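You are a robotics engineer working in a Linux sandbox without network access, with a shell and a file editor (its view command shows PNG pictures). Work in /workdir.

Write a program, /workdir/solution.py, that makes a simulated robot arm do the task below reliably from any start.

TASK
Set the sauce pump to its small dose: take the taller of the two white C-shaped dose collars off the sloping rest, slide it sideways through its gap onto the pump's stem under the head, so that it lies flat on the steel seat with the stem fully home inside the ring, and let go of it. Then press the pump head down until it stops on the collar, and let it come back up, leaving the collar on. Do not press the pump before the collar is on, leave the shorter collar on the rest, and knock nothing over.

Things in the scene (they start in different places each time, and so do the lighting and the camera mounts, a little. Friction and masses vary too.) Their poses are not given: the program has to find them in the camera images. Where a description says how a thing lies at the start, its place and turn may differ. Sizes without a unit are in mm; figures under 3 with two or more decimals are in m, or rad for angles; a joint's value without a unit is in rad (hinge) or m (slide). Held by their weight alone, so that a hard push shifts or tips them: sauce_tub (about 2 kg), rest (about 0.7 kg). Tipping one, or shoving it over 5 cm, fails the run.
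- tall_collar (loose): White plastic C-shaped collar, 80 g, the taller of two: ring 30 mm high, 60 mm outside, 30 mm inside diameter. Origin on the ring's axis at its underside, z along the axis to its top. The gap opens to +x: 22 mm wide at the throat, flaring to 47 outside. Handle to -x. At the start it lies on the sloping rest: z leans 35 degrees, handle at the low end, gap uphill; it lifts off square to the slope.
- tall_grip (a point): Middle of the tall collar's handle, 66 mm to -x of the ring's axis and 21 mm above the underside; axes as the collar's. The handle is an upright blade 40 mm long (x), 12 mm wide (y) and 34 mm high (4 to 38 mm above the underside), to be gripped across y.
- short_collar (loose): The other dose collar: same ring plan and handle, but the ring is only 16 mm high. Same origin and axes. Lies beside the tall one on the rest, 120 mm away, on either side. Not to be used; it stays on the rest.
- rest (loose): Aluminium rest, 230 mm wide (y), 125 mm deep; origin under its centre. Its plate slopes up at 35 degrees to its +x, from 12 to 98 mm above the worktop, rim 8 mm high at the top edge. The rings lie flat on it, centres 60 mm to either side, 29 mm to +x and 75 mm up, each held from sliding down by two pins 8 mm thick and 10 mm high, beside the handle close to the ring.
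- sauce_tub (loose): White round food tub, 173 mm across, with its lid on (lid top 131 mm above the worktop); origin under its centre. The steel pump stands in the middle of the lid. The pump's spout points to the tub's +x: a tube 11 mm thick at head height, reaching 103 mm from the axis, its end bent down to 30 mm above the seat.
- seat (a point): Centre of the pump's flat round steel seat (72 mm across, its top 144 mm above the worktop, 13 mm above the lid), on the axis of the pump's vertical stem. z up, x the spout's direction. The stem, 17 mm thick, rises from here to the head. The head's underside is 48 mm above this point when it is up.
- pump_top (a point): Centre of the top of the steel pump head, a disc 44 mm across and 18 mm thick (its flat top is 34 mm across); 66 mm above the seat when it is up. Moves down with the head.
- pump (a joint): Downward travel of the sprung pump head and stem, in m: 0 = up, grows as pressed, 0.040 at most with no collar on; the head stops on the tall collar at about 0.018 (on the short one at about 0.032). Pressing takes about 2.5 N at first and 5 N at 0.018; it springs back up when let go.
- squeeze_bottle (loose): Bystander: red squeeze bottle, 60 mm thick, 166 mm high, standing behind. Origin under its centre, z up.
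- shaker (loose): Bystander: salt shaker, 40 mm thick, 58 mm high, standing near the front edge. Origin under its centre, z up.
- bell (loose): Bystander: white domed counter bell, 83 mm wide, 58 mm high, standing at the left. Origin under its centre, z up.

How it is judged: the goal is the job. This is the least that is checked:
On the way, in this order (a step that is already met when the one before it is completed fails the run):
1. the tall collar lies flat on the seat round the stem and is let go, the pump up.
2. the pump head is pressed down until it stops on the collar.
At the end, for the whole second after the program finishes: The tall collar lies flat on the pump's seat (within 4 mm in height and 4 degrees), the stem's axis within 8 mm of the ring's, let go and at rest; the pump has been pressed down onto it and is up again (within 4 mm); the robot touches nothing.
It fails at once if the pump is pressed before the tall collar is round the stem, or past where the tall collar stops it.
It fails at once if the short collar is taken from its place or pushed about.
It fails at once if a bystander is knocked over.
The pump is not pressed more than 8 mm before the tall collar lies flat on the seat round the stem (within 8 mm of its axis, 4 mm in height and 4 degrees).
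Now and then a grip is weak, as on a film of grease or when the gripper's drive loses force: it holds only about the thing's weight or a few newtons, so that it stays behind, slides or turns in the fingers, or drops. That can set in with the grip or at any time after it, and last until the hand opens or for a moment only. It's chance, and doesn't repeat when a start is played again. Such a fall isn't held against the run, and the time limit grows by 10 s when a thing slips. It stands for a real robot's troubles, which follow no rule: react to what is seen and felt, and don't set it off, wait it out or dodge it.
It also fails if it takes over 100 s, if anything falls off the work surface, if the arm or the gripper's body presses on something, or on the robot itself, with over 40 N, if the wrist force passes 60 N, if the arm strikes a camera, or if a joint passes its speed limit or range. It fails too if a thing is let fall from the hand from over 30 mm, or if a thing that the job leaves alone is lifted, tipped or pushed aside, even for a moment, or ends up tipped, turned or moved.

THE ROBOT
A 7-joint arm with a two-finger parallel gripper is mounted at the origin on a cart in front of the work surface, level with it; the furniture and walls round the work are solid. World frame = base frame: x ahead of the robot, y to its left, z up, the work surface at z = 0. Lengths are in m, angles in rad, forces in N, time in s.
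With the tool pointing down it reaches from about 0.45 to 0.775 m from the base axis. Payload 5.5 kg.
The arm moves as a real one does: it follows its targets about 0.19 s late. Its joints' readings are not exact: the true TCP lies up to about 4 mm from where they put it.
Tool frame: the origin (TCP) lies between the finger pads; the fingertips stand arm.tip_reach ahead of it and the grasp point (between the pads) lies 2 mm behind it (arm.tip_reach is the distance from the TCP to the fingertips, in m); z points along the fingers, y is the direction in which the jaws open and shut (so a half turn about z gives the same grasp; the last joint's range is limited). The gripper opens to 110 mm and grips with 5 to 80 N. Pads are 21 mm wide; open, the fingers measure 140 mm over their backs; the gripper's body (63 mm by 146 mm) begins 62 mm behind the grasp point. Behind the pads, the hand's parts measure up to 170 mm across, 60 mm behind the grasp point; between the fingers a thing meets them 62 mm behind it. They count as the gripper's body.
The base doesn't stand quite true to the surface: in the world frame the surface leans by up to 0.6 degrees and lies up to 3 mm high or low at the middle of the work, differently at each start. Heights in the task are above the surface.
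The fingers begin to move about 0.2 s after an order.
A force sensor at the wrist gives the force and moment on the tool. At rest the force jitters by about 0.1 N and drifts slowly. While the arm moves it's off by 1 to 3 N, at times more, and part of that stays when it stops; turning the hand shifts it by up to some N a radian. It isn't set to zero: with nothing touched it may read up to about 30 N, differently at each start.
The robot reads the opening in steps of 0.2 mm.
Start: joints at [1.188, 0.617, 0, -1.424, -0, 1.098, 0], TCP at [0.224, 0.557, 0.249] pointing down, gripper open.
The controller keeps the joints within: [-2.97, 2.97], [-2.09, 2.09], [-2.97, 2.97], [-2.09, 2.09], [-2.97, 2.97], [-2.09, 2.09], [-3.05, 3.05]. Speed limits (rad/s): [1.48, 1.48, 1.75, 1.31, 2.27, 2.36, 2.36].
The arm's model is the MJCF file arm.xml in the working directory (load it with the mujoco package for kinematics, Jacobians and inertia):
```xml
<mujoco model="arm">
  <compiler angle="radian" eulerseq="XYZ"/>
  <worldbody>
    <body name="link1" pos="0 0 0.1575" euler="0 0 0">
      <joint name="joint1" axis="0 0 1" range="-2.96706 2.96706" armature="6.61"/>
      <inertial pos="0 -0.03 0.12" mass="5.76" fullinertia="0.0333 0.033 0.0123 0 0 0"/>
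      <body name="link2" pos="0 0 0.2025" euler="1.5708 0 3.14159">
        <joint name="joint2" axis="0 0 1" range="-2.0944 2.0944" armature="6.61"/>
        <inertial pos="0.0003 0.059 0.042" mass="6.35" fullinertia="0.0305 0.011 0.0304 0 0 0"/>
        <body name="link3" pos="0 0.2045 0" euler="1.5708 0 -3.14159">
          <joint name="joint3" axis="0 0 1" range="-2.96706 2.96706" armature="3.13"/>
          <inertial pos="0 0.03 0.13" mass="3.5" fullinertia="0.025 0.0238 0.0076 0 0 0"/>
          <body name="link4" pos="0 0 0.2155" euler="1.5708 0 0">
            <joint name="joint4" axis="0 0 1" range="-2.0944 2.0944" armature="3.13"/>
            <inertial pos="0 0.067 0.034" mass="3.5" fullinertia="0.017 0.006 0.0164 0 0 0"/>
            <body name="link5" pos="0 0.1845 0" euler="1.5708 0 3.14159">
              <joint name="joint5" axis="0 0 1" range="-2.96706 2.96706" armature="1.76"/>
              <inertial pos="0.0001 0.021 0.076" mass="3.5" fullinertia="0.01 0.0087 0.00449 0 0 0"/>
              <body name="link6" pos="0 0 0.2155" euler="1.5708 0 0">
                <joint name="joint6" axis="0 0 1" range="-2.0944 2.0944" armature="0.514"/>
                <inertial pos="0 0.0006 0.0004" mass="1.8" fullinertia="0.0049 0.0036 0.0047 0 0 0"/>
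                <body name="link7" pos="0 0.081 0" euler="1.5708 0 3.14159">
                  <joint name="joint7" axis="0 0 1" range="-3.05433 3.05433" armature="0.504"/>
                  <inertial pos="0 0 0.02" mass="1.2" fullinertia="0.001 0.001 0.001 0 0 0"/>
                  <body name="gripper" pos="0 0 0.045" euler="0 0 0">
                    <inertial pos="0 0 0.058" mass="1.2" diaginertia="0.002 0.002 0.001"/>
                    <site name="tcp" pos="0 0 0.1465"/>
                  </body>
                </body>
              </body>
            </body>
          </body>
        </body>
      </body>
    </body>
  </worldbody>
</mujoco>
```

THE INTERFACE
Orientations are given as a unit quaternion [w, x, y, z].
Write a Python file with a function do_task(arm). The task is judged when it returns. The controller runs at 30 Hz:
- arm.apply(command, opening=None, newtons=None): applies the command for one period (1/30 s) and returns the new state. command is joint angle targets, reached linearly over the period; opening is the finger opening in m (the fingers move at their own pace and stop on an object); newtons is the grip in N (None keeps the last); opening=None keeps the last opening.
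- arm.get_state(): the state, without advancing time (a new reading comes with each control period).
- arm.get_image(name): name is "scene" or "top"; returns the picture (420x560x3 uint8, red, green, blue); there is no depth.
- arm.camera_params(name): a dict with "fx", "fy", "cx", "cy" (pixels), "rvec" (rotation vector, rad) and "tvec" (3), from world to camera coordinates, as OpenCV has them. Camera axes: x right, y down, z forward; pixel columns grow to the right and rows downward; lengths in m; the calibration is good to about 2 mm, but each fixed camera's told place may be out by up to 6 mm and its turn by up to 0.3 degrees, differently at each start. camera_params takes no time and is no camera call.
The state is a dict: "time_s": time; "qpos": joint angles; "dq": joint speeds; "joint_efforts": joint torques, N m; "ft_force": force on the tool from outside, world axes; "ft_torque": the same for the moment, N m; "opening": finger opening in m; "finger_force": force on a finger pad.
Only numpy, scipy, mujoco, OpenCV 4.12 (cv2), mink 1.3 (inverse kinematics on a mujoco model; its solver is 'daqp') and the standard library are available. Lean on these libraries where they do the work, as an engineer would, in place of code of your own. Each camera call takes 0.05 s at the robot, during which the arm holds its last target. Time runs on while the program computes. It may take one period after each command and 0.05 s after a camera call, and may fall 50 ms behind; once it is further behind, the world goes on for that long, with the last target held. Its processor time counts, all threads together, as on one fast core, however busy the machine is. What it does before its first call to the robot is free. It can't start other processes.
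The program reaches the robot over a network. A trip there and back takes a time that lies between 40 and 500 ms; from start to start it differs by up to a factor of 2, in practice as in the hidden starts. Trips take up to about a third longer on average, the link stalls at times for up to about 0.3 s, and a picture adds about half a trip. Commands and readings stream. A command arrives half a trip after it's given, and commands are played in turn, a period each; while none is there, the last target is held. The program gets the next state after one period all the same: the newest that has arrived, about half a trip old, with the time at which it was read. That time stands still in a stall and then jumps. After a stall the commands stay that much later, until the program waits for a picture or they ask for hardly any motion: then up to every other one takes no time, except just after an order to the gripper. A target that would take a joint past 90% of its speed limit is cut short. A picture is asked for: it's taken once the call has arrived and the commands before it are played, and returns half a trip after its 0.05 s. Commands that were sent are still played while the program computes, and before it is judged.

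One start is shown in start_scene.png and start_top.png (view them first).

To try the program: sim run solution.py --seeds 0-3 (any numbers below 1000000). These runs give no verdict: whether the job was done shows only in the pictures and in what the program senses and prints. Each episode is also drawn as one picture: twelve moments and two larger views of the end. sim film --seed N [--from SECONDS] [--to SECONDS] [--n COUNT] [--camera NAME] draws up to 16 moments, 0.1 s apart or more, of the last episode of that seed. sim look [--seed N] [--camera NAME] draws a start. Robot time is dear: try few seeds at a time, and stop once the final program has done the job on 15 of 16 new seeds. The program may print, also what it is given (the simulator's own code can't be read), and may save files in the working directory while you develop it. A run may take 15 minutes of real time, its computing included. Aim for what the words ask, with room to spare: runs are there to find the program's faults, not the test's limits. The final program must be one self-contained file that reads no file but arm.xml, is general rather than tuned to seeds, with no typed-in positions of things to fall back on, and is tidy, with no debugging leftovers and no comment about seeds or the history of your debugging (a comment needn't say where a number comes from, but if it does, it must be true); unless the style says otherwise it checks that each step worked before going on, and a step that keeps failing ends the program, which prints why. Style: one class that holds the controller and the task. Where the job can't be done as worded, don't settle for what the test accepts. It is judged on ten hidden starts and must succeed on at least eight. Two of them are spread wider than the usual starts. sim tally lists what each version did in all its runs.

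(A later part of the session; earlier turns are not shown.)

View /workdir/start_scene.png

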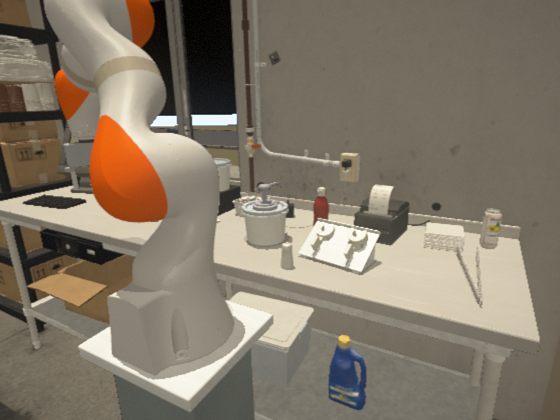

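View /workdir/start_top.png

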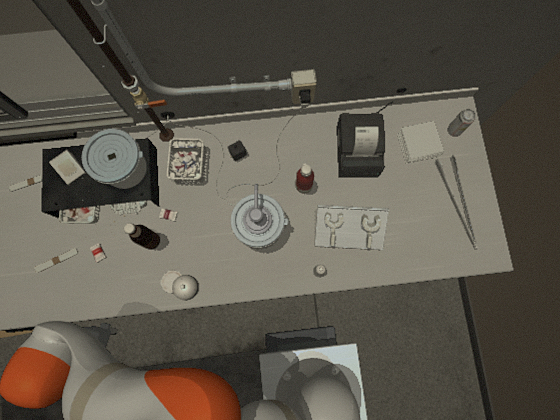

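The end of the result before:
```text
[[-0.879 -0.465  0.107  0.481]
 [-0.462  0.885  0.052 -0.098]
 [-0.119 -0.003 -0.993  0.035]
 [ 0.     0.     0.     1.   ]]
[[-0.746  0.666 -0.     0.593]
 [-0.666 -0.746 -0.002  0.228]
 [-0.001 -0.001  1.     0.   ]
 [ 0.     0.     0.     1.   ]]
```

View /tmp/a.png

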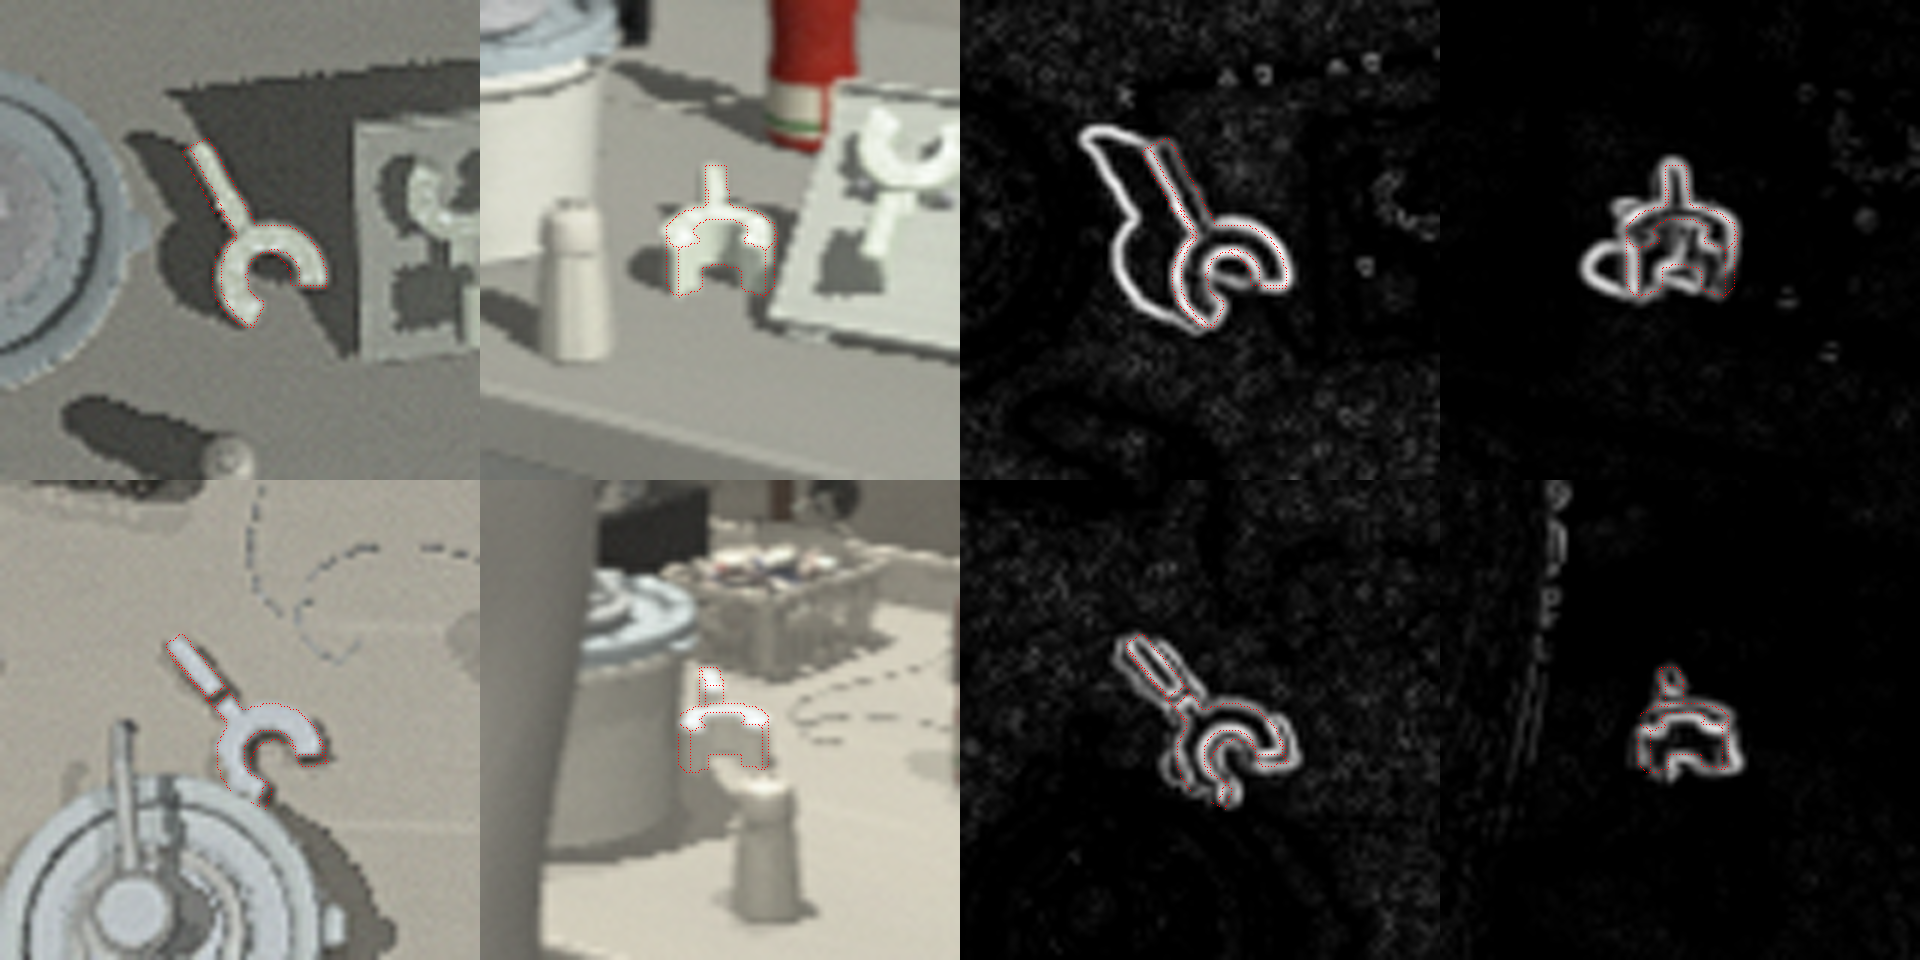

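```bash
cd /workdir; PYTHONPATH=dev python - <<'E'
from ed import Ed
with Ed() as rep:
    rep('''    def gap(self, groups, others):
        """The least distance, up to 3 cm, from some groups of the model to the things in others."""
        mine, theirs, far = self.geoms(groups), self.geoms(others), 0.03
        theirs = theirs[self.model.body_mocapid[self.model.geom_bodyid[theirs]] >= 0]
''','''    def gap(self, mine, groups):
        """The least distance, up to 3 cm, from some geoms to the things in the given groups."""
        theirs, far = np.setdiff1d(self.geoms(groups), self.robot), 0.03
''')
    rep('''        self.data = mujoco.MjData(self.model)
''','''        self.data = mujoco.MjData(self.model)
        self.robot = np.flatnonzero(self.model.body_mocapid[self.model.geom_bodyid] < 0)
''')
    rep('self.gap(["hand"], OBSTACLES) < margin','self.gap(self.robot, OBSTACLES) < margin')
    rep('self.gap(["tall"], ["rest"','self.gap(self.geoms(["tall"]), ["rest"')
    rep('''        def clear(q):
            if grip is None:
                self.tool_at(q, max(self.state["opening"], self.opening))
                return self.gap(["hand"], [*OBSTACLES, "tall"]) > 0.008
            self.put_collar(self.tool_at(q, BLADE) @ np.linalg.inv(grip))
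            return self.gap(["hand", "tall"], OBSTACLES) > 0.008

        for height in ((0, 0.21, 0.27, 0.33) if grip is None else (0.21, 0.27, 0.33)):
''','''        def room(q):
            if grip is None:
                self.tool_at(q, max(self.state["opening"], self.opening))
                return self.gap(self.robot, [*OBSTACLES, "tall"])
            self.put_collar(self.tool_at(q, BLADE) @ np.linalg.inv(grip))
            return self.gap(np.r_[self.robot, self.geoms(["tall"])], OBSTACLES)

        heights = (0, 0.21, 0.27, 0.33) if grip is None else (0.21, 0.27, 0.33)
        for margin, height in itertools.product((0.01, 0.002), heights):
''')
    rep('''            lifts = [self.solve(shifted(F, (height - F[2, 3]) * Z), q)
                     for F, q in ((here, start), (T, goal)) if F[2, 3] < height - 0.01]
            legs = list(itertools.pairwise([start, *(q for q in lifts if q is not None), goal]))
            if all(clear(q) for leg in legs for q in np.linspace(*leg, 14)[2:-1]):
                break
        else:
            raise RuntimeError("there is no clear way to the next pose")
        for a, b in legs:
            distance = np.linalg.norm(self.tool_at(a)[:3, 3] - self.tool_at(b)[:3, 3])
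            if not self.play([a, b], 0.45 + distance / 0.4, None if grip is None else self.lost):
''','''            up, down = self.column(here, start, height), self.column(T, goal, height)[::-1]
            legs = [leg for leg in (up, np.linspace(up[-1], down[0], 20), down) if len(leg) > 1]
            if all(room(q) > margin for q in np.concatenate(legs)[1:-1]):
                break
        else:
            raise RuntimeError("there is no clear way to the next pose")
        for leg in legs:
            distance = np.linalg.norm(self.tool_at(leg[0])[:3, 3] - self.tool_at(leg[-1])[:3, 3])
            if not self.play(leg, 0.45 + distance / 0.4, None if grip is None else self.lost):
''')
    rep('''    def travel(self, T, grip=None):''','''    def column(self, T, q, height):
        """The joint path from q on which the tool rises from T to a height, as far as it can."""
        rise = height - T[2, 3]
        solved = (self.solve(shifted(T, z * Z), q) for z in np.linspace(0, rise, 1 + max(0, int(rise / 0.02)))[1:])
        return np.array([q, *(step for step in solved if step is not None)])

    def travel(self, T, grip=None):''')
    rep('''        outward = np.r_[grasp[:2, 3] / np.linalg.norm(grasp[:2, 3]), 0]
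        return [grasp, free, shifted(free, 0.05 * Z + 0.004 * outward)]
''','''        ring, end = transform(collar, [(0, 0, 0.015), (-0.06, 0, 0.02)]) - self.seat()[:3, 3]
        nearest = min(ring * (1, 1, 0), end * (1, 1, 0), key=np.linalg.norm)
        overhang = 0.125 - np.linalg.norm(nearest)
        if ring[2] < -0.04 and overhang > 0:
            out = shifted(free, overhang * unit(nearest))
            return [grasp, free, out, shifted(out, 0.05 * Z)]
        return [grasp, free, shifted(free, 0.05 * Z + 0.004 * unit(grasp[:3, 3] * (1, 1, 0)))]
''')
    rep('''def heading(vector):''','''def unit(vector):
    return vector / np.linalg.norm(vector)


def heading(vector):''')
    rep("along = np.cross(Y, normal) / np.linalg.norm(np.cross(Y, normal))","along = unit(np.cross(Y, normal))")
    rep('''        leans = [*range(0, 30, 5), *range(28, 53, 2), *range(-15, -181, -15)]
''','''        leans = [*range(0, 30, 5), *range(28, 53, 2), *range(-10, -221, -10)]
''')
    rep('''            if angle_between(frames[0][:3, 2], -Z) < np.radians(42) and self.workable(frames, 0.003):
''','''            above = [shifted(frames[1], z * Z) for z in np.arange(0.05, 0.22 - frames[1][2, 3], 0.035)]
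            if angle_between(frames[0][:3, 2], -Z) < np.radians(46) and self.workable(frames + above, 0.003):
''')
E
cat > dev/t8.py <<'E'
from pv import *
import collections
from solution import pose,X,Y,Z
rng=np.random.default_rng(0);c=collections.Counter()
att=dict(up=np.eye(4),inv=pose(0.032 * Z, np.radians(7) * Y) @ pose(rotvec=np.pi * X),horn=pose(S.HORN * Z, np.pi / 2 * Y))
class A(Fake):
    def apply(s,q,*a): s.st=dict(s.st,qpos=q.copy(),opening=.012);s.n+=1;return s.st
tt=[]
for f in sorted(glob.glob('data/cap_*')):
    fa=A(pickle.load(open(f,'rb')));fa.n=0;t=S.PumpTask(fa);t.survey()
    for k,a in att.items():
      for i in range(3):
        while 1:
            p=t.xy['rest']+(t.xy['tub']-t.xy['rest'])*rng.uniform(0,1)+rng.normal(0,.05,2);C=t.on_table(p,rng.uniform(0,6.28))@a;t.put_collar(C)
            if t.gap(t.geoms(['tall']),['rest','tub'])>0 and np.linalg.norm(p-t.xy['rest'])>.11: break
        t.command=t.solve(pose(rotvec=.9*Z)@pose((.5,0,.3),np.pi*Y));t.opening=.044;t0=time.process_time()
        try:
            G=t.plan_pick(C);t.put_collar(C);F=t.lift_frames(C,G);t.travel(S.shifted(F[1],.05*Z));t.line(F[0],.1)
            for T in F[1:]: t.line(T,.1)
            w=t.plan_fitting(G,.005)
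            if w: t.travel(t.plan_showing(w,G),G);r='direct'
            else:
                flat,fr=t.plan_laying(G);t.travel(S.shifted(fr[0],.05*Z),G);t.line(fr[0],.1);t.straight(fr[1:]);r='lay'
        except RuntimeError as e: r=str(e)
        c[k,r]+=1;tt.append(time.process_time()-t0)
for k in sorted(c): print(k,c[k])
print(np.percentile(tt,[50,90,100]))
E
OMP_NUM_THREADS=1 python dev/t8.py
```

```text
('horn', 'direct') 39
('horn', 'no grip reaches the collar') 17
('horn', 'there is no clear way to the next pose') 4
('inv', 'lay') 17
('inv', 'no grip reaches the collar') 27
('inv', 'there is no clear way to the next pose') 2
('inv', 'there is no room to lay the collar down') 14
('up', 'direct') 24
('up', 'no grip reaches the collar') 29
('up', 'there is no clear way to the next pose') 7
[0.20001419 1.21989751 3.25293083]
```

```bash
cd /workdir; PYTHONPATH=dev python - <<'E'
from ed import Ed
with Ed() as rep:
    rep('''        for margin, height in itertools.product((0.01, 0.002), heights):
''','''        tight = min(0.003, room(start), room(goal)) - 0.001
        for margin, height in itertools.product((0.01, tight), heights):
''')
E
python - <<'E'
s=open('/workdir/dev/wrap.py').read()
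s=s.replace("    pickle.dump(","""    w=[round(l[3]['time_s'],1) for a,l in zip(r.log,r.log[1:]) if .009<l[3]['opening']<.0135 and l[3]['finger_force']<35 and a[3]['finger_force']<35]
    if w: print('WEAK',w[0],w[-1],len(w))
    pickle.dump(""")
open('/workdir/dev/wrap.py','w').write(s)
E
cat solution.py dev/wrap.py > dev/try.py; sim run dev/try.py --seeds 30-41 | grep -v 'feel\]\|drawn\|tall collar is\|on the seat' | cut -c1-170
```

```text
seed 30: ran (60.45 s, 1.43 s of it while the program computed)
  peaks (forces smoothed over 0.04 s; joint_speed as a share of its limit): {'wrist_N': 16.56, 'joint_speed': 0.7}
  printed:
      6.0 s    [plan_pick] lean 15 at [ 0.532 -0.276] tub [0.555 0.138]
     14.9 s  the pads press with 2 N and carry -0.1 N; putting the collar back
     17.9 s    [take_hold] False carried [-0.03 -0.52 -0.32]
     21.9 s    [take_hold] True carried [-0.15 -0.04  1.  ]
     26.1 s    [see_grip] [-3.8 -0.  -1.4] [-0.   1.5 -0. ] [0.81]
     39.2 s    [slide_on] True yaw 88 pitch 0
     45.1 s    [locate_collar] [552.4 136.4 143.2] [-0.2  0.2 88.1] rel [-2.1  1.8  0. ] [-0.  -0.  -0.3] [0.6]
     58.7 s  the head stopped after 18.0 mm and is up again
    data/run_73407.pkl [('tt', -0.1, -0.0), ('sr', 0.0, 0.1), ('tt', 0.0, 0.0), ('st', 0.0, -0.4), ('th', 0.1, -0.1), ('sh', 0.1, -0.0), ('sh', -0.2, 0.1)]
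    WEAK 13.4 20.1 161
seed 31: ran (48.62 s, 1.42 s of it while the program computed)
  peaks (forces smoothed over 0.04 s; joint_speed as a share of its limit): {'wrist_N': 16.2, 'joint_speed': 0.7}
  printed:
      5.8 s    [plan_pick] lean -0 at [ 0.591 -0.335] tub [0.603 0.138]
     14.3 s    [take_hold] True carried [-0.03  0.    1.03]
     18.4 s    [see_grip] [ 3.4 -0.   1.9] [-0.  -0.3  0. ] [0.81]
     28.9 s    [slide_on] True yaw 88 pitch 0
     34.3 s    [locate_collar] [599.6 135.9 144.3] [ 0.1 -0.1 89.4] rel [-1.   1.7  0. ] [-0.   0.   1.6] [0.58]
     47.0 s  the head stopped after 18.1 mm and is up again
    data/run_03514.pkl [('tt', 0.1, -0.0), ('sr', -0.1, -0.0), ('tt', -0.1, 0.0), ('st', 0.3, 0.1), ('th', 0.1, 0.0), ('sh', 0.3, -0.1), ('sh', -0.3, 0.1)]
    WEAK 35.2 35.2 1
seed 32: ran (51.29 s, 1.57 s of it while the program computed)
  peaks (forces smoothed over 0.04 s; joint_speed as a share of its limit): {'wrist_N': 23.59, 'joint_speed': 0.7}
  printed:
      5.9 s    [plan_pick] lean 15 at [ 0.553 -0.185] tub [0.425 0.113]
     15.0 s    [take_hold] True carried [-0.16  0.19  0.94]
     18.9 s    [see_grip] [-3.9 -0.  -0.2] [-0.   2.6  0. ] [0.34, 0.34, 0.35, 0.13, 0.22]
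     31.1 s    [slide_on] True yaw 92 pitch 0
     36.7 s    [locate_collar] [426.3 112.4 143.6] [-0.1  0.  89.6] rel [ 2.2 -1.7 -0. ] [-0.  -0.  -2.4] [0.55]
     49.6 s  the head stopped after 18.0 mm and is up again
    data/run_30823.pkl [('tt', -0.0, -0.0), ('sr', -0.0, 0.1), ('tt', 0.1, -0.1), ('st', -0.5, -0.1), ('th', -0.1, 0.1), ('sh', 0.1, -0.3), ('sh', 0.1, 0.2)]
seed 33: ran (50.93 s, 1.68 s of it while the program computed)
  peaks (forces smoothed over 0.04 s; joint_speed as a share of its limit): {'wrist_N': 18.88, 'joint_speed': 0.71}
  printed:
      5.5 s    [plan_pick] lean 15 at [ 0.545 -0.156] tub [0.538 0.283]
     15.1 s    [take_hold] True carried [ 0.1  -0.01  1.13]
     19.5 s    [see_grip] [-3.5 -0.  -1.8] [-0.   1.6 -0. ] [0.71]
     31.6 s    [slide_on] True yaw 94 pitch 0
     36.8 s    [locate_collar] [537.8 281.1 144.5] [ 0.  -0.  93.7] rel [-0.2  1.2  0. ] [ 0.  -0.  -0.1] [0.76]
     49.3 s  the head stopped after 18.0 mm and is up again
    data/run_16083.pkl [('tt', -0.0, 0.0), ('sr', 0.0, -0.0), ('tt', 0.1, -0.0), ('st', -0.4, 0.1), ('th', -0.1, 0.0), ('sh', -0.0, -0.2), ('sh', 0.1, 0.2)]
    WEAK 37.7 37.7 1
seed 34: ran (55.94 s, 1.39 s of it while the program computed)
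  peaks (forces smoothed over 0.04 s; joint_speed as a share of its limit): {'wrist_N': 18.38, 'joint_speed': 0.71}
  printed:
      6.1 s    [plan_pick] lean -0 at [ 0.599 -0.284] tub [0.532 0.152]
     16.2 s    [take_hold] True carried [-0.09  0.02  0.51]
     20.9 s    [see_grip] [-0.5 -0.   1.3] [ 0. -1. -0.] [0.7]
     34.3 s    [slide_on] True yaw 91 pitch 0
     40.2 s    [locate_collar] [530.6 151.1 141.5] [ 0.1 -0.1 89.9] rel [-1.5  0.6  0. ] [-0.   0.  -1.2] [0.58]
     54.1 s  the head stopped after 17.8 mm and is up again
    data/run_14832.pkl [('tt', -0.0, 0.1), ('sr', 0.0, -0.1), ('tt', -0.0, 0.0), ('st', 0.2, -0.2), ('th', 0.0, -0.1), ('sh', 0.2, 0.1), ('sh', -0.3, 0.1)]
seed 35: ran (52.12 s, 1.27 s of it while the program computed)
  peaks (forces smoothed over 0.04 s; joint_speed as a share of its limit): {'wrist_N': 17.88, 'joint_speed': 0.71}
  printed:
      5.4 s    [plan_pick] lean -0 at [ 0.554 -0.417] tub [0.469 0.19 ]
     16.1 s    [take_hold] True carried [-0.04 -0.09  0.8 ]
     21.1 s    [see_grip] [ 0.6 -0.  -0.9] [ 0.  -0.7 -0. ] [0.63]
     32.4 s    [slide_on] True yaw 92 pitch 0
     38.1 s    [locate_collar] [466.3 189.7 144.4] [ 0.2 -0.1 91.9] rel [-1.   1.9 -0. ] [ 0.   0.  -0.6] [0.52]
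     50.4 s  the head stopped after 17.8 mm and is up again
    data/run_63513.pkl [('tt', -0.0, 0.0), ('sr', 0.0, -0.0), ('tt', -0.0, 0.0), ('st', 0.2, 0.1), ('th', 0.1, -0.1), ('sh', 0.0, 0.1), ('sh', -0.2, -0.1)]
    WEAK 14.7 39.2 18
seed 36: ran (49.81 s, 1.43 s of it while the program computed)
  peaks (forces smoothed over 0.04 s; joint_speed as a share of its limit): {'wrist_N': 16.49, 'joint_speed': 0.69}
  printed:
      5.6 s    [plan_pick] lean 15 at [ 0.546 -0.234] tub [0.552 0.265]
     14.1 s    [take_hold] True carried [0.23 0.11 0.65]
     18.5 s    [see_grip] [ 2.  -0.   1.4] [0.  0.4 0. ] [0.54]
     30.4 s    [slide_on] True yaw 94 pitch 0
     35.6 s    [locate_collar] [549.  260.2 144.4] [-0.   0.1 93.7] rel [-2.3  1.4  0. ] [-0.  -0.  -0.1] [0.78]
     48.1 s  the head stopped after 18.0 mm and is up again
    data/run_99442.pkl [('tt', -0.1, 0.0), ('sr', 0.0, 0.0), ('tt', 0.0, -0.0), ('st', -0.1, 0.0), ('th', 0.0, -0.0), ('sh', 0.3, -0.2), ('sh', -0.4, 0.2)]
    WEAK 36.6 36.6 1
seed 37: ran (50.15 s, 1.23 s of it while the program computed)
  peaks (forces smoothed over 0.04 s; joint_speed as a share of its limit): {'wrist_N': 16.29, 'joint_speed': 0.71}
  printed:
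      5.3 s    [plan_pick] lean 25 at [ 0.437 -0.338] tub [0.586 0.21 ]
     14.0 s    [take_hold] True carried [ 0.04 -0.04  0.82]
     18.6 s    [see_grip] [-1.2  0.   2.5] [-0.  -0.5 -0. ] [0.76]
     30.8 s    [slide_on] True yaw 91 pitch 0
     36.0 s    [locate_collar] [584.4 209.4 141.3] [-0.2  0.3 89.8] rel [-0.2  0.4  0. ] [-0. -0. -1.] [0.69]
     48.3 s  the head stopped after 18.0 mm and is up again
    data/run_92972.pkl [('tt', -0.1, 0.0), ('sr', 0.1, 0.0), ('tt', 0.0, 0.0), ('st', 0.0, -0.5), ('th', 0.1, -0.0), ('sh', 0.3, 0.0), ('sh', -0.5, 0.1)]
    WEAK 36.8 36.8 1
seed 38: ran (50.87 s, 1.42 s of it while the program computed)
  peaks (forces smoothed over 0.04 s; joint_speed as a share of its limit): {'wrist_N': 18.24, 'joint_speed': 0.71}
  printed:
      5.2 s    [plan_pick] lean -0 at [ 0.586 -0.307] tub [0.563 0.252]
     15.2 s    [take_hold] True carried [-0.19  0.01  0.82]
     20.0 s    [see_grip] [ 0.  -0.   3.2] [-0.  -0.8 -0. ] [0.68]
     31.6 s    [slide_on] True yaw 92 pitch 0
     36.9 s    [locate_collar] [561.8 251.3 142. ] [-0.2  0.2 91.2] rel [-1.3  0.7  0. ] [ 0.  -0.  -0.6] [0.64]
     49.1 s  the head stopped after 17.9 mm and is up again
    data/run_01599.pkl [('tt', 0.0, -0.0), ('sr', -0.0, 0.1), ('tt', -0.0, 0.0), ('st', 0.3, -0.3), ('th', 0.1, -0.0), ('sh', 0.2, -0.1), ('sh', -0.3, 0.1)]
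    WEAK 37.8 37.8 1
seed 39: ran (49.28 s, 1.19 s of it while the program computed)
  peaks (forces smoothed over 0.04 s; joint_speed as a share of its limit): {'wrist_N': 13.2, 'joint_speed': 0.7}
  printed:
      5.4 s    [plan_pick] lean 20 at [ 0.547 -0.139] tub [0.559 0.295]
     14.0 s    [take_hold] True carried [-0.04  0.24  0.96]
     18.5 s    [see_grip] [-4.6  0.   1.8] [ 0.  -0.7  0. ] [0.52]
     29.1 s    [slide_on] True yaw 95 pitch 0
     34.5 s    [locate_collar] [558.7 292.8 145.8] [ 0.1 -0.2 94.8] rel [-1.8 -0.4  0. ] [ 0. -0. -0.] [0.67]
     47.5 s  the head stopped after 18.0 mm and is up again
    data/run_32120.pkl [('tt', -0.0, 0.0), ('sr', 0.0, -0.1), ('tt', -0.0, -0.0), ('st', 0.0, 0.3), ('th', 0.0, -0.0), ('sh', 0.1, 0.0), ('sh', -0.2, -0.1)]
    WEAK 35.4 35.4 1
seed 40: ran (56.04 s, 1.69 s of it while the program computed)
  peaks (forces smoothed over 0.04 s; joint_speed as a share of its limit): {'wrist_N': 17.05, 'joint_speed': 0.7}
  printed:
      6.2 s    [plan_pick] lean 15 at [ 0.539 -0.266] tub [0.589 0.213]
     15.5 s    [take_hold] True carried [-0.02 -0.11  0.61]
     19.7 s    [see_grip] [-0.6  0.   0.5] [-0.   1.2  0. ] [0.81]
     33.5 s    [slide_on] True yaw 91 pitch 0
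     39.1 s    [locate_collar] [586.5 210.6 144. ] [-0.1  0.2 91.4] rel [-1.3  1.3  0. ] [ 0.  -0.  -0.1] [0.7]
     54.0 s  the head stopped after 17.9 mm and is up again
    data/run_24364.pkl [('tt', -0.0, -0.0), ('sr', 0.0, 0.1), ('tt', -0.1, 0.1), ('st', 0.5, -0.2), ('th', 0.1, -0.1), ('sh', 0.3, -0.1), ('sh', -0.6, 0.2)]
    WEAK 40.4 40.4 1
seed 41: ran (58.73 s, 1.43 s of it while the program computed)
  peaks (forces smoothed over 0.04 s; joint_speed as a share of its limit): {'wrist_N': 20.51, 'joint_speed': 0.71}
  printed:
      6.3 s    [plan_pick] lean 15 at [ 0.535 -0.194] tub [0.481 0.188]
     16.9 s    [take_hold] True carried [ 0.29 -0.29  0.66]
     21.7 s    [see_grip] [ 0.6 -0.   1.2] [-0.   1.1 -0. ] [0.67]
     36.7 s    [slide_on] True yaw 93 pitch 0
     42.7 s    [locate_collar] [481.3 188.4 144.5] [-0.2  0.2 89. ] rel [ 0.7 -1.4  0. ] [ 0.   0.  -3.7] [0.54]
     56.7 s  the head stopped after 18.0 mm and is up again
    data/run_19552.pkl [('tt', -0.1, -0.0), ('sr', 0.0, 0.1), ('tt', -0.0, 0.0), ('st', 0.2, -0.2), ('th', 0.1, -0.1), ('sh', 0.1, -0.2), ('sh', -0.3, 0.2)]
    WEAK 14.8 14.8 1
12 run
```

```bash
cd /workdir; python dev/logv.py data/run_73407.pkl 12.8 21.5 6 | cut -c1-130; python dev/logv.py data/run_63513.pkl 14.2 17 4 | cut -c1-130
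```

```text
12.82 [ 472.3 -240.5   57.5] [ 472.31 -240.55   57.52] [ 2.3 -4.6  6. ] [0.13 0.59 0.18] 44.0 0.0
12.98 [ 472.3 -240.5   57.5] [ 472.31 -240.54   57.52] [ 2.2 -4.6  5.9] [0.13 0.6  0.18] 44.0 0.0
13.22 [ 472.3 -240.5   57.5] [ 472.36 -240.54   57.55] [ 1.8 -3.5  7.8] [0.14 0.48 0.21] 11.8 39.9
13.43 [ 472.1 -240.4   57.9] [ 472.38 -240.53   57.55] [ 2.9 -4.3  6.1] [0.16 0.46 0.26] 12.0 7.1
13.64 [ 469.1 -238.6   62.8] [ 472.34 -240.52   57.52] [ 2.4 -4.3  5.9] [0.17 0.54 0.24] 12.0 1.8
13.82 [ 466.2 -236.8   67.8] [ 472.34 -240.53   57.53] [ 2.5 -4.3  5.9] [0.17 0.54 0.24] 12.0 1.8
13.94 [ 465.9 -236.6   68.2] [ 472.22 -240.42   57.74] [ 2.6 -4.1  5.7] [0.19 0.54 0.24] 12.0 1.8
14.25 [ 465.9 -236.6   68.2] [ 468.63 -238.24   63.72] [ 2.7 -4.1  5.7] [0.2  0.55 0.24] 12.0 1.8
14.39 [ 465.9 -236.6   68.2] [ 466.87 -237.16   66.76] [ 2.5 -3.9  6. ] [0.2  0.55 0.24] 12.0 1.8
14.64 [ 465.9 -236.6   68.2] [ 466.03 -236.65   68.06] [ 2.7 -3.9  6.1] [0.19 0.55 0.23] 12.0 1.8
14.82 [ 465.9 -236.6   68.2] [ 465.96 -236.61   68.14] [ 2.6 -3.8  6. ] [0.18 0.56 0.24] 12.0 1.8
15.0 [ 466.4 -236.9   67.3] [ 465.95 -236.62   68.16] [ 2.8 -3.8  6.1] [0.18 0.56 0.24] 12.0 1.8
15.24 [ 467.4 -237.5   65.7] [ 465.95 -236.61   68.15] [ 2.9 -3.8  6. ] [0.18 0.55 0.24] 12.0 1.8
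15.44 [ 467.9 -237.8   64.9] [ 465.95 -236.61   68.16] [ 2.6 -3.9  6. ] [0.18 0.55 0.23] 12.0 1.8
15.65 [ 468.  -237.9   64.8] [ 466.06 -236.72   67.92] [ 2.2 -3.7  6.1] [0.2  0.59 0.23] 12.0 1.8
15.82 [ 468.5 -238.2   63.9] [ 466.71 -237.08   66.88] [ 2.2 -3.6  6.1] [0.18 0.59 0.22] 12.0 1.8
16.04 [ 469.4 -238.8   62.3] [ 467.66 -237.67   65.29] [ 2.3 -4.2  5.9] [0.18 0.58 0.23] 12.0 1.8
16.24 [ 469.9 -239.1   61.6] [ 467.98 -237.86   64.77] [ 2.1 -4.1  6. ] [0.18 0.58 0.22] 12.0 1.8
16.31 [ 470.1 -239.2   61.3] [ 468.12 -237.95   64.54] [ 2.1 -4.   6.4] [0.19 0.58 0.23] 12.0 1.8
16.5 [ 470.5 -239.5   60.5] [ 468.72 -238.31   63.53] [ 2.  -4.1  6. ] [0.18 0.57 0.22] 12.0 1.8
16.74 [ 471.5 -240.    58.9] [ 469.61 -238.86   62.04] [ 2.2 -3.9  6.2] [0.18 0.57 0.23] 12.0 1.8
17.02 [ 472.  -240.3   58.1] [ 470.07 -239.14   61.29] [ 2.3 -4.2  5.9] [0.18 0.58 0.23] 12.0 1.8
17.14 [ 472.2 -240.5   57.8] [ 470.31 -239.29   60.9 ] [ 2.5 -4.   6. ] [0.18 0.58 0.22] 12.0 1.8
17.44 [ 472.3 -240.5   57.5] [ 471.43 -239.97   59.03] [ 2.3 -3.8  6.2] [0.17 0.58 0.22] 12.0 1.8
17.63 [ 472.3 -240.5   57.5] [ 471.91 -240.26   58.22] [ 2.3 -4.   6. ] [0.18 0.58 0.23] 12.0 1.8
17.77 [ 472.3 -240.5   57.5] [ 472.09 -240.38   57.91] [ 2.1 -4.   6.5] [0.18 0.57 0.22] 12.0 1.8
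18.03 [ 472.3 -240.5   57.5] [ 472.31 -240.51   57.55] [ 2.3 -4.1  6.2] [0.18 0.58 0.23] 12.0 1.8
18.12 [ 472.3 -240.5   57.5] [ 472.32 -240.52   57.53] [ 2.2 -4.   6. ] [0.19 0.57 0.23] 12.0 1.8
18.38 [ 472.3 -240.5   57.5] [ 472.32 -240.52   57.53] [ 2.3 -4.1  6. ] [0.18 0.57 0.22] 12.0 1.8
18.58 [ 472.3 -240.5   57.5] [ 472.33 -240.52   57.53] [ 2.3 -4.1  6.1] [0.19 0.57 0.22] 12.0 1.8
18.77 [ 472.3 -240.5   57.5] [ 472.3  -240.55   57.51] [ 2.1 -4.5  6. ] [0.12 0.6  0.18] 31.3 0.0
18.99 [ 472.3 -240.5   57.5] [ 472.3  -240.55   57.52] [ 2.2 -4.5  5.9] [0.13 0.6  0.18] 43.8 0.0
19.18 [ 472.3 -240.5   57.5] [ 472.31 -240.55   57.52] [ 2.1 -4.6  6. ] [0.12 0.6  0.17] 44.0 0.0
19.45 [ 472.3 -240.5   57.5] [ 472.31 -240.54   57.52] [ 2.2 -4.4  6. ] [0.13 0.6  0.17] 44.0 0.0
19.61 [ 472.3 -240.5   57.5] [ 472.31 -240.55   57.52] [ 2.  -4.5  6. ] [0.12 0.6  0.18] 44.0 0.0
19.83 [ 472.3 -240.5   57.5] [ 472.3  -240.55   57.52] [ 2.1 -4.5  5.9] [0.13 0.6  0.17] 44.0 0.0
20.05 [ 472.3 -240.5   57.5] [ 472.3  -240.54   57.51] [ 2.3 -4.4  5.8] [0.13 0.6  0.17] 42.4 0.0
20.25 [ 472.3 -240.5   57.5] [ 472.35 -240.53   57.55] [ 1.8 -3.6  7.7] [0.11 0.5  0.21] 11.8 39.9
20.39 [ 471.8 -240.3   58.3] [ 472.36 -240.53   57.55] [ 1.9 -3.5  7.6] [0.12 0.5  0.21] 11.8 39.9
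20.62 [ 468.5 -238.2   63.9] [ 472.36 -240.53   57.56] [ 1.8 -3.3  7.6] [0.12 0.51 0.21] 11.8 39.9
20.83 [ 466.  -236.7   68. ] [ 472.35 -240.53   57.56] [ 2.1 -3.6  7.2] [0.12 0.5  0.2 ] 11.8 39.9
20.98 [ 465.9 -236.6   68.2] [ 472.06 -240.29   58.06] [ 3.4 -4.   5. ] [0.18 0.44 0.28] 11.8 39.9
21.24 [ 465.9 -236.6   68.2] [ 468.47 -238.18   63.93] [ 2.4 -4.6  5.7] [0.18 0.61 0.22] 11.8 39.9
21.42 [ 465.9 -236.6   68.2] [ 466.51 -236.99   67.21] [ 2.2 -4.8  5.2] [0.19 0.66 0.18] 11.8 39.9
14.2 [ 495.1 -432.8   55.9] [ 495.18 -432.98   56.01] [-4.9 -1.1  0.1] [-0.36  0.83 -0.07] 11.8 39.8
14.32 [ 495.1 -432.9   55.9] [ 495.17 -432.99   56.01] [-4.7 -1.1  0.1] [-0.37  0.78 -0.08] 11.8 39.8
14.47 [ 494.2 -433.1   57.4] [ 495.17 -432.98   56.01] [-4.8 -0.9 -0.2] [-0.37  0.78 -0.07] 11.8 39.8
14.47 [ 491.5 -433.8   61.2] [ 495.17 -432.98   56.01] [-4.8 -0.9 -0.2] [-0.37  0.78 -0.07] 11.8 39.8
14.69 [ 488.9 -434.6   65.1] [ 495.18 -432.97   55.98] [-4.3 -1.2 -1.4] [-0.41  0.91 -0.11] 12.0 4.3
14.82 [ 487.9 -434.8   66.6] [ 495.15 -432.96   55.96] [-4.1 -1.4 -1.4] [-0.41  0.92 -0.09] 12.0 3.6
14.91 [ 487.9 -434.8   66.6] [ 495.15 -432.97   55.96] [-4.  -1.2 -1.5] [-0.41  0.93 -0.11] 12.0 3.6
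15.12 [ 487.9 -434.8   66.6] [ 494.61 -433.05   56.74] [-4.1 -0.6 -1.9] [-0.38  0.97 -0.06] 12.0 3.6
15.28 [ 487.9 -434.8   66.6] [ 492.36 -433.62   60.04] [-3.9 -0.3 -2.5] [-0.34  0.99 -0.01] 11.8 40.0
15.41 [ 487.9 -434.8   66.6] [ 489.95 -434.31   63.59] [-5.  -0.3 -1.6] [-0.32  1.05  0.02] 11.8 40.0
15.54 [ 487.9 -434.8   66.6] [ 488.5  -434.72   65.7 ] [-4.5  0.  -1.9] [-0.31  1.09  0.05] 11.8 40.0
15.59 [ 487.9 -434.8   66.6] [ 488.26 -434.77   66.04] [-4.5 -0.  -1.8] [-0.31  1.09  0.05] 11.8 40.0
15.72 [ 487.9 -434.8   66.6] [ 487.99 -434.8    66.43] [-4.9 -0.3 -2.3] [-0.31  1.1   0.07] 11.8 40.0
15.93 [ 487.9 -434.8   66.6] [ 487.91 -434.81   66.53] [-4.6 -0.1 -2.2] [-0.31  1.1   0.06] 11.8 40.0
16.07 [ 487.9 -434.8   66.6] [ 487.91 -434.81   66.54] [-4.6 -0.1 -2.3] [-0.31  1.12  0.06] 11.8 40.0
16.12 [ 488.1 -435.    68.8] [ 487.91 -434.81   66.54] [-4.6 -0.2 -2.2] [-0.3   1.1   0.06] 11.8 40.0
16.25 [ 488.7 -435.5   79.4] [ 487.91 -434.82   66.54] [-4.7 -0.2 -2.4] [-0.3   1.1   0.06] 11.8 40.0
16.45 [ 489.7 -436.4   95.8] [ 487.91 -434.81   66.54] [-4.6 -0.3 -2.4] [-0.3   1.1   0.06] 11.8 40.0
16.48 [ 490.6 -437.1  110.1] [ 487.91 -434.81   66.54] [-4.7 -0.3 -2.2] [-0.3   1.1   0.06] 11.8 40.0
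16.59 [ 490.9 -437.5  116.2] [ 487.91 -434.81   66.56] [-4.8 -0.1 -2.4] [-0.3   1.11  0.06] 11.8 40.0
16.82 [ 490.9 -437.5  116.7] [ 488.09 -434.98   70.58] [-4.6 -0.3 -2.8] [-0.31  1.15  0.06] 11.8 40.0
16.94 [ 490.9 -437.6  126.2] [ 488.63 -435.57   80.18] [-4.8 -0.3 -2.6] [-0.31  1.13  0.06] 11.8 40.0
```

```bash
cd /workdir; cat > dev/inject2.py <<'E'

# dev only: fake a weak grip that lasts until the hand opens
_ap=Rec.apply
def _apply(s,c,opening=None,newtons=None):
    if not hasattr(s,'n'): s.n=None;s.weak=False
    if s.n is None and s.log and s.log[-1][3]['finger_force']>30: s.n=0
    if s.n is not None:
        s.n+=1
        if s.n==AT: s.weak=True;opening=0;print('INJECT',s.log[-1][3]['time_s'])
        if s.n==AT+40: print('force',s.log[-1][3]['finger_force'])
        if s.weak and opening is not None:
            if opening>.03: s.weak=False
            else: opening,newtons=WIDTH,5
    return _ap(s,c,opening,newtons)
Rec.apply=_apply
E
(cat solution.py dev/wrap.py dev/inject2.py; echo "AT,WIDTH=110,.01197") > dev/try.py; sim run dev/try.py --seeds 31,37 | grep -v 'drawn'| cut -c1-170
(cat solution.py dev/wrap.py dev/inject2.py; echo "AT,WIDTH=260,.01197") > dev/try2.py; sim run dev/try2.py --seeds 36,38 | grep -v 'drawn'| cut -c1-170
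```

```text
seed 31: ran (75.07 s, 1.83 s of it while the program computed)
  peaks (forces smoothed over 0.04 s; joint_speed as a share of its limit): {'wrist_N': 13.7, 'joint_speed': 0.71}
  printed:
      1.0 s  the tall collar is the left one
      5.8 s    [plan_pick] lean -0 at [ 0.591 -0.335] tub [0.603 0.138]
     14.3 s    [take_hold] True carried [-0.02  0.02  0.99]
    INJECT 16.325
    force 1.1105597019195557
     18.4 s    [see_grip] [-90.5  -0.  -46.5] [ 0.  90.7  0. ] [0.22, 0.51, 0.51, 0.32, 0.52]
     18.4 s  the collar has turned 91 degrees and slid 12 mm in the fingers
     18.4 s  laying the collar down to take it afresh
     24.6 s    [feel] [-0.   0.8  3.7] short by [ 0.  -0.   3.3]
     33.7 s    [locate_collar] [ 5.892e+02 -1.248e+02  1.000e-01] [ 0.1 -0.1 54.6] rel [-19.8   1.2  -0. ] [ 0.  -0.   7.5] [0.61]
     33.7 s    [plan_pick] lean -0 at [ 0.589 -0.125] tub [0.602 0.137]
     41.3 s    [take_hold] True carried [ 0.02 -0.04  1.17]
     45.0 s    [see_grip] [ 5.  -0.   1.4] [ 0.  -1.4  0. ] [0.72]
     55.3 s    [feel] [-0.6 -0.6  3.7] short by [-0.  -0.   5.7]
     55.3 s    [slide_on] True yaw 88 pitch 0
     60.7 s    [locate_collar] [599.8 135.8 144.4] [ 0.1 -0.1 89. ] rel [-1.3  1.6  0. ] [ 0.  -0.   1.1] [0.59]
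     60.7 s  the collar is on the seat
     64.9 s    [feel] [-0.9 -0.2  2.4] short by [0.  0.  8.8]
     70.2 s    [feel] [-0.7 -0.5  9. ] short by [0.2 0.  1.5]
     73.4 s  the head stopped after 18.0 mm and is up again
    data/run_03514.pkl [('tt', 0.0, -0.0), ('sr', -0.0, -0.0), ('tt', -0.1, 0.0), ('st', 0.4, 0.1), ('th', 0.1, -0.0), ('sh', 0.2, -0.2), ('sh', -0.1, 0.0), ('sh', -0.2, 
    WEAK 16.8 61.5 323
seed 37: ran (82.0 s, 1.93 s of it while the program computed)
  peaks (forces smoothed over 0.04 s; joint_speed as a share of its limit): {'wrist_N': 18.64, 'joint_speed': 0.72}
  printed:
      1.0 s  the tall collar is the right one
      5.4 s    [plan_pick] lean 25 at [ 0.437 -0.338] tub [0.586 0.21 ]
     14.0 s    [take_hold] True carried [0.06 0.02 0.74]
    INJECT 16.025
    force 1.0510295256972313
     18.6 s    [see_grip] [-105.6   -0.   -56.4] [-0.  90.1  0. ] [0.15, 0.82, 0.79, 0.81, 0.21]
     18.6 s  the collar has turned 90 degrees and slid 10 mm in the fingers
     18.6 s  laying the collar down to take it afresh
     27.4 s    [feel] [-0.1 -0.6  2.6] short by [ 0.  -0.   2.5]
     37.1 s    [locate_collar] [530.   -1.   -1.4] [ -0.3  -0.1 -57.6] rel [-16.7  -0.2  -0. ] [ 0.  -0.   1.2] [0.95]
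     37.1 s    [plan_pick] lean -0 at [ 0.53  -0.001] tub [0.585 0.209]
     44.9 s    [take_hold] True carried [ 0.22 -0.06  0.69]
     50.4 s    [see_grip] [ 2.1 -0.  -0.2] [ 0.  0. -0.] [1.04]
     62.3 s    [feel] [-0.8 -0.6  4.7] short by [0. 0. 3.]
     62.3 s    [slide_on] True yaw 91 pitch 0
     67.7 s    [locate_collar] [582.7 208.8 141.7] [-0.2  0.3 91.6] rel [-1.   1.8  0. ] [0.  0.  0.8] [0.69]
     67.7 s  the collar is on the seat
     72.3 s    [feel] [-0.8 -0.4  3. ] short by [0.  0.  6.6]
     77.0 s    [feel] [-2.6 -1.9  8.4] short by [ 0.  -0.1  1.6]
     80.2 s  the head stopped after 17.9 mm and is up again
    data/run_92972.pkl [('tt', -0.1, 0.0), ('sr', 0.1, 0.0), ('tt', -0.0, 0.0), ('st', 0.1, -0.4), ('th', 0.1, -0.0), ('sh', 0.3, 0.1), ('sh', -0.3, 0.2), ('sh', -0.2, -0
    WEAK 16.5 68.6 424
2 run
seed 36: ran (51.57 s, 1.34 s of it while the program computed)
  peaks (forces smoothed over 0.04 s; joint_speed as a share of its limit): {'wrist_N': 17.12, 'joint_speed': 0.7}
  printed:
      1.0 s  the tall collar is the left one
      5.2 s    [plan_pick] lean 15 at [ 0.546 -0.234] tub [0.552 0.265]
     13.9 s    [take_hold] True carried [0.11 0.18 0.72]
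     18.4 s    [see_grip] [ 0.4 -0.  -4.4] [-0.   3.7  0. ] [0.67]
    INJECT 21.7333
    force 1.1088459379971027
     32.1 s    [slide_on] True yaw 94 pitch 0
     37.4 s    [locate_collar] [548.9 263.1 144.5] [-0.   0.1 93.7] rel [0.7 1.4 0. ] [ 0.   0.  -0.1] [0.77]
     37.4 s  the collar is on the seat
     41.9 s    [feel] [-0.4 -0.2  2.4] short by [0.  0.  7.6]
     46.6 s    [feel] [-3.5 -1.5  9.3] short by [-0.  -0.   1.5]
     49.8 s  the head stopped after 18.0 mm and is up again
    data/run_99442.pkl [('tt', -0.1, 0.0), ('sr', 0.0, 0.0), ('tt', 0.0, -0.0), ('st', -0.2, 0.0), ('th', 0.0, -0.0), ('sh', 0.3, -0.2), ('sh', -0.3, 0.2)]
    WEAK 12.5 32.8 337
seed 38: ran (50.88 s, 1.2 s of it while the program computed)
  peaks (forces smoothed over 0.04 s; joint_speed as a share of its limit): {'wrist_N': 14.77, 'joint_speed': 0.71}
  printed:
      0.9 s  the tall collar is the left one
      5.3 s    [plan_pick] lean -0 at [ 0.586 -0.307] tub [0.563 0.253]
     15.2 s    [take_hold] True carried [-0.11  0.02  0.87]
     20.0 s    [see_grip] [0.2 0.  4.3] [ 0. -1.  0.] [0.75]
    INJECT 22.9083
    force 1.104140616953373
     31.4 s    [feel] [-0.4 -0.4  1.6] short by [0.  0.  3.6]
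     31.4 s    [slide_on] True yaw 92 pitch 0
     36.5 s    [locate_collar] [561.2 250.3 142.2] [-0.2  0.2 91.3] rel [-2.2  1.1 -0. ] [ 0.  -0.  -0.6] [0.63]
     36.5 s  the collar is on the seat
     41.0 s    [feel] [-0.8 -0.3  2.7] short by [0.  0.  7.6]
     46.0 s    [feel] [-1.4 -2.   9.1] short by [ 0.1 -0.1  1.8]
     49.1 s  the head stopped after 17.7 mm and is up again
    data/run_01599.pkl [('tt', 0.0, -0.0), ('sr', -0.0, 0.1), ('tt', -0.0, 0.0), ('st', 0.3, -0.3), ('th', 0.1, -0.0), ('sh', 0.2, -0.0), ('sh', -0.3, 0.0)]
    WEAK 23.3 37.4 265
2 run
```

```bash
cd /workdir; sed -i 's/^GRIP = 40 /GRIP = 25 /' solution.py; sed -i "s/\['finger_force'\]>30/['finger_force']>20/" dev/inject2.py; sed -i "s/\['finger_force'\]<35/['finger_force']<20/g" dev/wrap.py
(cat solution.py dev/wrap.py dev/inject2.py; echo "AT,WIDTH=85,.011992") > dev/try.py; sim run dev/try.py --seeds 33,35 | grep -v 'drawn\|feel'| cut -c1-170
(cat solution.py dev/wrap.py dev/inject2.py; echo "AT,WIDTH=130,.011992") > dev/try2.py; sim run dev/try2.py --seeds 39,4,34 | grep -v 'drawn\|feel'| cut -c1-170
```

```text
seed 33: stopped at 100.01 s: out of time (100.01 s, 6.81 s of it while the program computed)
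  peaks (forces smoothed over 0.04 s; joint_speed as a share of its limit): {'wrist_N': 4.77, 'joint_speed': 0.72}
  printed:
      0.9 s  the tall collar is the left one
      5.0 s    [plan_pick] lean 15 at [ 0.545 -0.156] tub [0.539 0.283]
     14.2 s    [take_hold] True carried [-0.29 -0.05  1.18]
    INJECT 15.275
    force 0.0
     18.7 s    [see_grip] [-0.  0.  0.] [0. 0. 0.] [0.07, 0.22, 0.24, 0.11, 0.23]
     31.8 s    [slide_on] True yaw 94 pitch 0
     37.0 s    [locate_collar] [ 398.3 -303.7   30. ] [-76.8 -48.9  25.9] rel [-574.3  179.1 -114. ] [-90.6  23.3 -47.3] [-0.02, 0.79, 0.18, 0.17, 0.4, 0.43, 0.3, 0.21, 0
     37.0 s  the collar stands on its side; tipping it over
     50.6 s    [locate_collar] [ 418.7 -347.9   37.1] [-100.   -25.6    4.5] rel None [0.4, 0.47, 0.19, 0.11, 0.28, 0.24, 0.38, 0.74, 0.38, 0.4]
     50.6 s  the collar stands on its side; tipping it over
     64.8 s    [locate_collar] [ 414.8 -397.8   38. ] [-103.1   -7.3  -20.6] rel None [0.23, 0.06, 0.15, 0.21, 0.43, 0.17, 0.38, 0.67, 0.43, 0.31]
     64.8 s  the collar stands on its side; tipping it over
     78.7 s    [locate_collar] [ 398.5 -436.5   30. ] [-91.4   9.4 -34.2] rel None [0.13, 0.84, 0.23, 0.49, 0.11, 0.29, 0.14, 0.9, 0.92, 0.33]
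     78.7 s  the collar stands on its side; tipping it over
     93.2 s    [locate_collar] [ 367.9 -466.7   33.3] [-90.5  24.2 -53. ] rel None [0.44, 0.17, 0.11, 0.71, 0.12, 0.2, 0.14, 0.86, 0.88, 0.24]
     93.2 s  the collar stands on its side; tipping it over
seed 35: ran (43.37 s, 2.03 s of it while the program computed)
  peaks (forces smoothed over 0.04 s; joint_speed as a share of its limit): {'wrist_N': 5.91, 'joint_speed': 0.71}
  printed:
      1.2 s  the tall collar is the right one
      5.4 s    [plan_pick] lean -0 at [ 0.554 -0.417] tub [0.469 0.19 ]
     16.1 s    [take_hold] True carried [-0.06 -0.02  0.78]
    INJECT 16.9417
    force 0.0
     21.1 s    [see_grip] [0. 0. 0.] [0. 0. 0.] [0.08, 0.05, 0.05, 0.03, 0.1]
     35.2 s    [slide_on] True yaw 92 pitch 0
     40.9 s    [locate_collar] [340.6 184.9  30.9] [ -34.  -121.9 -127. ] rel [  -0.8  127.8 -114. ] [86.1 46.2 68.1] [0.0, 0.51, 0.3, 0.5, 0.23, 0.74, 0.42, 0.3, 0.86, 0
     40.9 s  the collar stands on its side; tipping it over
    Giving up: the collar stands on its side where the hand cannot get at it.
    data/run_63513.pkl [('tt', 0.0, 0.0), ('sr', 0.0, -0.0), ('tt', -0.0, 0.0), ('st', 0.1, 0.2), ('th', 0.0, -0.0), ('sh', 0.0, 0.1), ('sh', -0.1, -0.2)]
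    WEAK 17.5 36.1 531
2 run
seed 39: stopped at 100.01 s: out of time (100.01 s, 3.73 s of it while the program computed)
  peaks (forces smoothed over 0.04 s; joint_speed as a share of its limit): {'wrist_N': 5.99, 'joint_speed': 0.71}
  printed:
      1.3 s  the tall collar is the right one
      5.6 s    [plan_pick] lean 20 at [ 0.547 -0.139] tub [0.559 0.295]
     14.7 s    [take_hold] True carried [-0.08  0.22  1.09]
    INJECT 17.1667
     19.1 s    [see_grip] [0. 0. 0.] [ 0. -0.  0.] [0.19, 0.19, 0.11, 0.16, 0.19]
    force 0.0
     32.6 s    [slide_on] True yaw 95 pitch 0
     38.0 s    [locate_collar] [425.  105.4   3.2] [-1.6 -8.6  1.9] rel [-177.8  148.6 -141.8] [ -8.4  -5.1 -92.7] [0.01, 0.35, 0.58, 0.57, 0.47, 0.48, 0.41, 0.55, 0.62, 
     38.0 s    [plan_pick] lean 25 at [0.425 0.105] tub [0.558 0.295]
     46.5 s    [take_hold] True carried [-0.06 -0.07  1.1 ]
     50.7 s    [see_grip] [-2.6 -0.  -0.7] [0.  8.5 0. ] [0.36, 0.36, 0.3, 0.19, 0.21]
     50.7 s  the collar has turned 9 degrees and slid 10 mm in the fingers
     52.6 s    [see_grip] [-5.7 -0.   0.1] [-0.  -2.3  0. ] [0.52]
     52.6 s  the collar has turned 2 degrees and slid 7 mm in the fingers
     54.4 s    [see_grip] [-3.1  0.   0.9] [ 0.  10.1 -0. ] [0.44, 0.44, 0.5, 0.5, 0.49]
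     54.4 s  the collar has turned 10 degrees and slid 13 mm in the fingers
     54.4 s  laying the collar down to take it afresh
     67.2 s    [locate_collar] [484.1 170.9   1.1] [ 0.1 -0.1 76.2] rel [ 2.  -0.4  0. ] [ 0.  -0.  -0.2] [0.95]
     67.2 s    [plan_pick] lean -0 at [0.484 0.171] tub [0.558 0.295]
     74.9 s    [take_hold] True carried [0.04 0.11 0.69]
     78.4 s    [see_grip] [-1.2  0.   1.4] [-0. -0.  0.] [0.7]
     88.7 s    [slide_on] True yaw 95 pitch 0
     94.1 s    [locate_collar] [557.1 295.7 145.6] [ 0.1 -0.2 94.8] rel [1.2 0.8 0. ] [-0. -0. -0.] [0.67]
     94.1 s  the collar is on the seat
seed 4: ran (45.53 s, 2.33 s of it while the program computed)
  peaks (forces smoothed over 0.04 s; joint_speed as a share of its limit): {'wrist_N': 4.54, 'joint_speed': 0.72}
  printed:
      1.2 s  the tall collar is the right one
      5.7 s    [plan_pick] lean -0 at [ 0.57  -0.392] tub [0.477 0.237]
     16.7 s    [take_hold] True carried [0.39 0.16 0.66]
    INJECT 19.0583
    force 0.0
     21.6 s    [see_grip] [0. 0. 0.] [0. 0. 0.] [0.08, 0.15, 0.15, 0.12, 0.27]
     37.1 s    [slide_on] True yaw 95 pitch 0
     42.9 s    [locate_collar] [570.6  95.2  31.7] [ -25.4 -120.7 -123. ] rel [-148.1  -83.6 -114. ] [84.7 50.5 71.9] [0.01, 0.31, 0.52, 0.71, 0.22, 0.29, 0.19, 0.24, 0.8
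     42.9 s  the collar stands on its side; tipping it over
    Giving up: the collar stands on its side where the hand cannot get at it.
    data/run_84043.pkl [('tt', 0.1, -0.1), ('sr', -0.1, 0.1), ('tt', -0.0, 0.0), ('st', 0.3, 0.2), ('th', -0.0, -0.0), ('sh', 0.1, 0.0), ('sh', -0.1, -0.1)]
    WEAK 14.8 38.0 524
seed 34: ran (62.97 s, 1.27 s of it while the program computed)
  peaks (forces smoothed over 0.04 s; joint_speed as a share of its limit): {'wrist_N': 18.52, 'joint_speed': 0.71}
  printed:
      1.4 s  the tall collar is the right one
      6.1 s    [plan_pick] lean -0 at [ 0.599 -0.284] tub [0.532 0.152]
     16.2 s  the pads press with 3 N and carry 0.1 N; putting the collar back
    INJECT 18.6583
     19.6 s    [take_hold] False carried [ 1.35  0.01 -3.04]
    force 0.595616502687335
     23.6 s    [take_hold] True carried [-0.29 -0.05  0.49]
     28.6 s    [see_grip] [-1.2  0.   0.8] [-0.  -0.9 -0. ] [0.68]
     41.9 s    [slide_on] True yaw 91 pitch 0
     47.8 s    [locate_collar] [530.9 151.1 141.4] [ 0.1 -0.  90.1] rel [-1.3  0.6  0. ] [-0.  0. -1.] [0.57]
     47.8 s  the collar is on the seat
     61.2 s  the head stopped after 18.1 mm and is up again
    data/run_14832.pkl [('tt', -0.0, 0.1), ('sr', 0.1, -0.1), ('tt', -0.0, 0.0), ('st', 0.1, -0.2), ('th', 0.0, -0.1), ('sh', 0.2, 0.0), ('sh', -0.2, 0.1)]
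    WEAK 14.6 20.3 171
3 run
```

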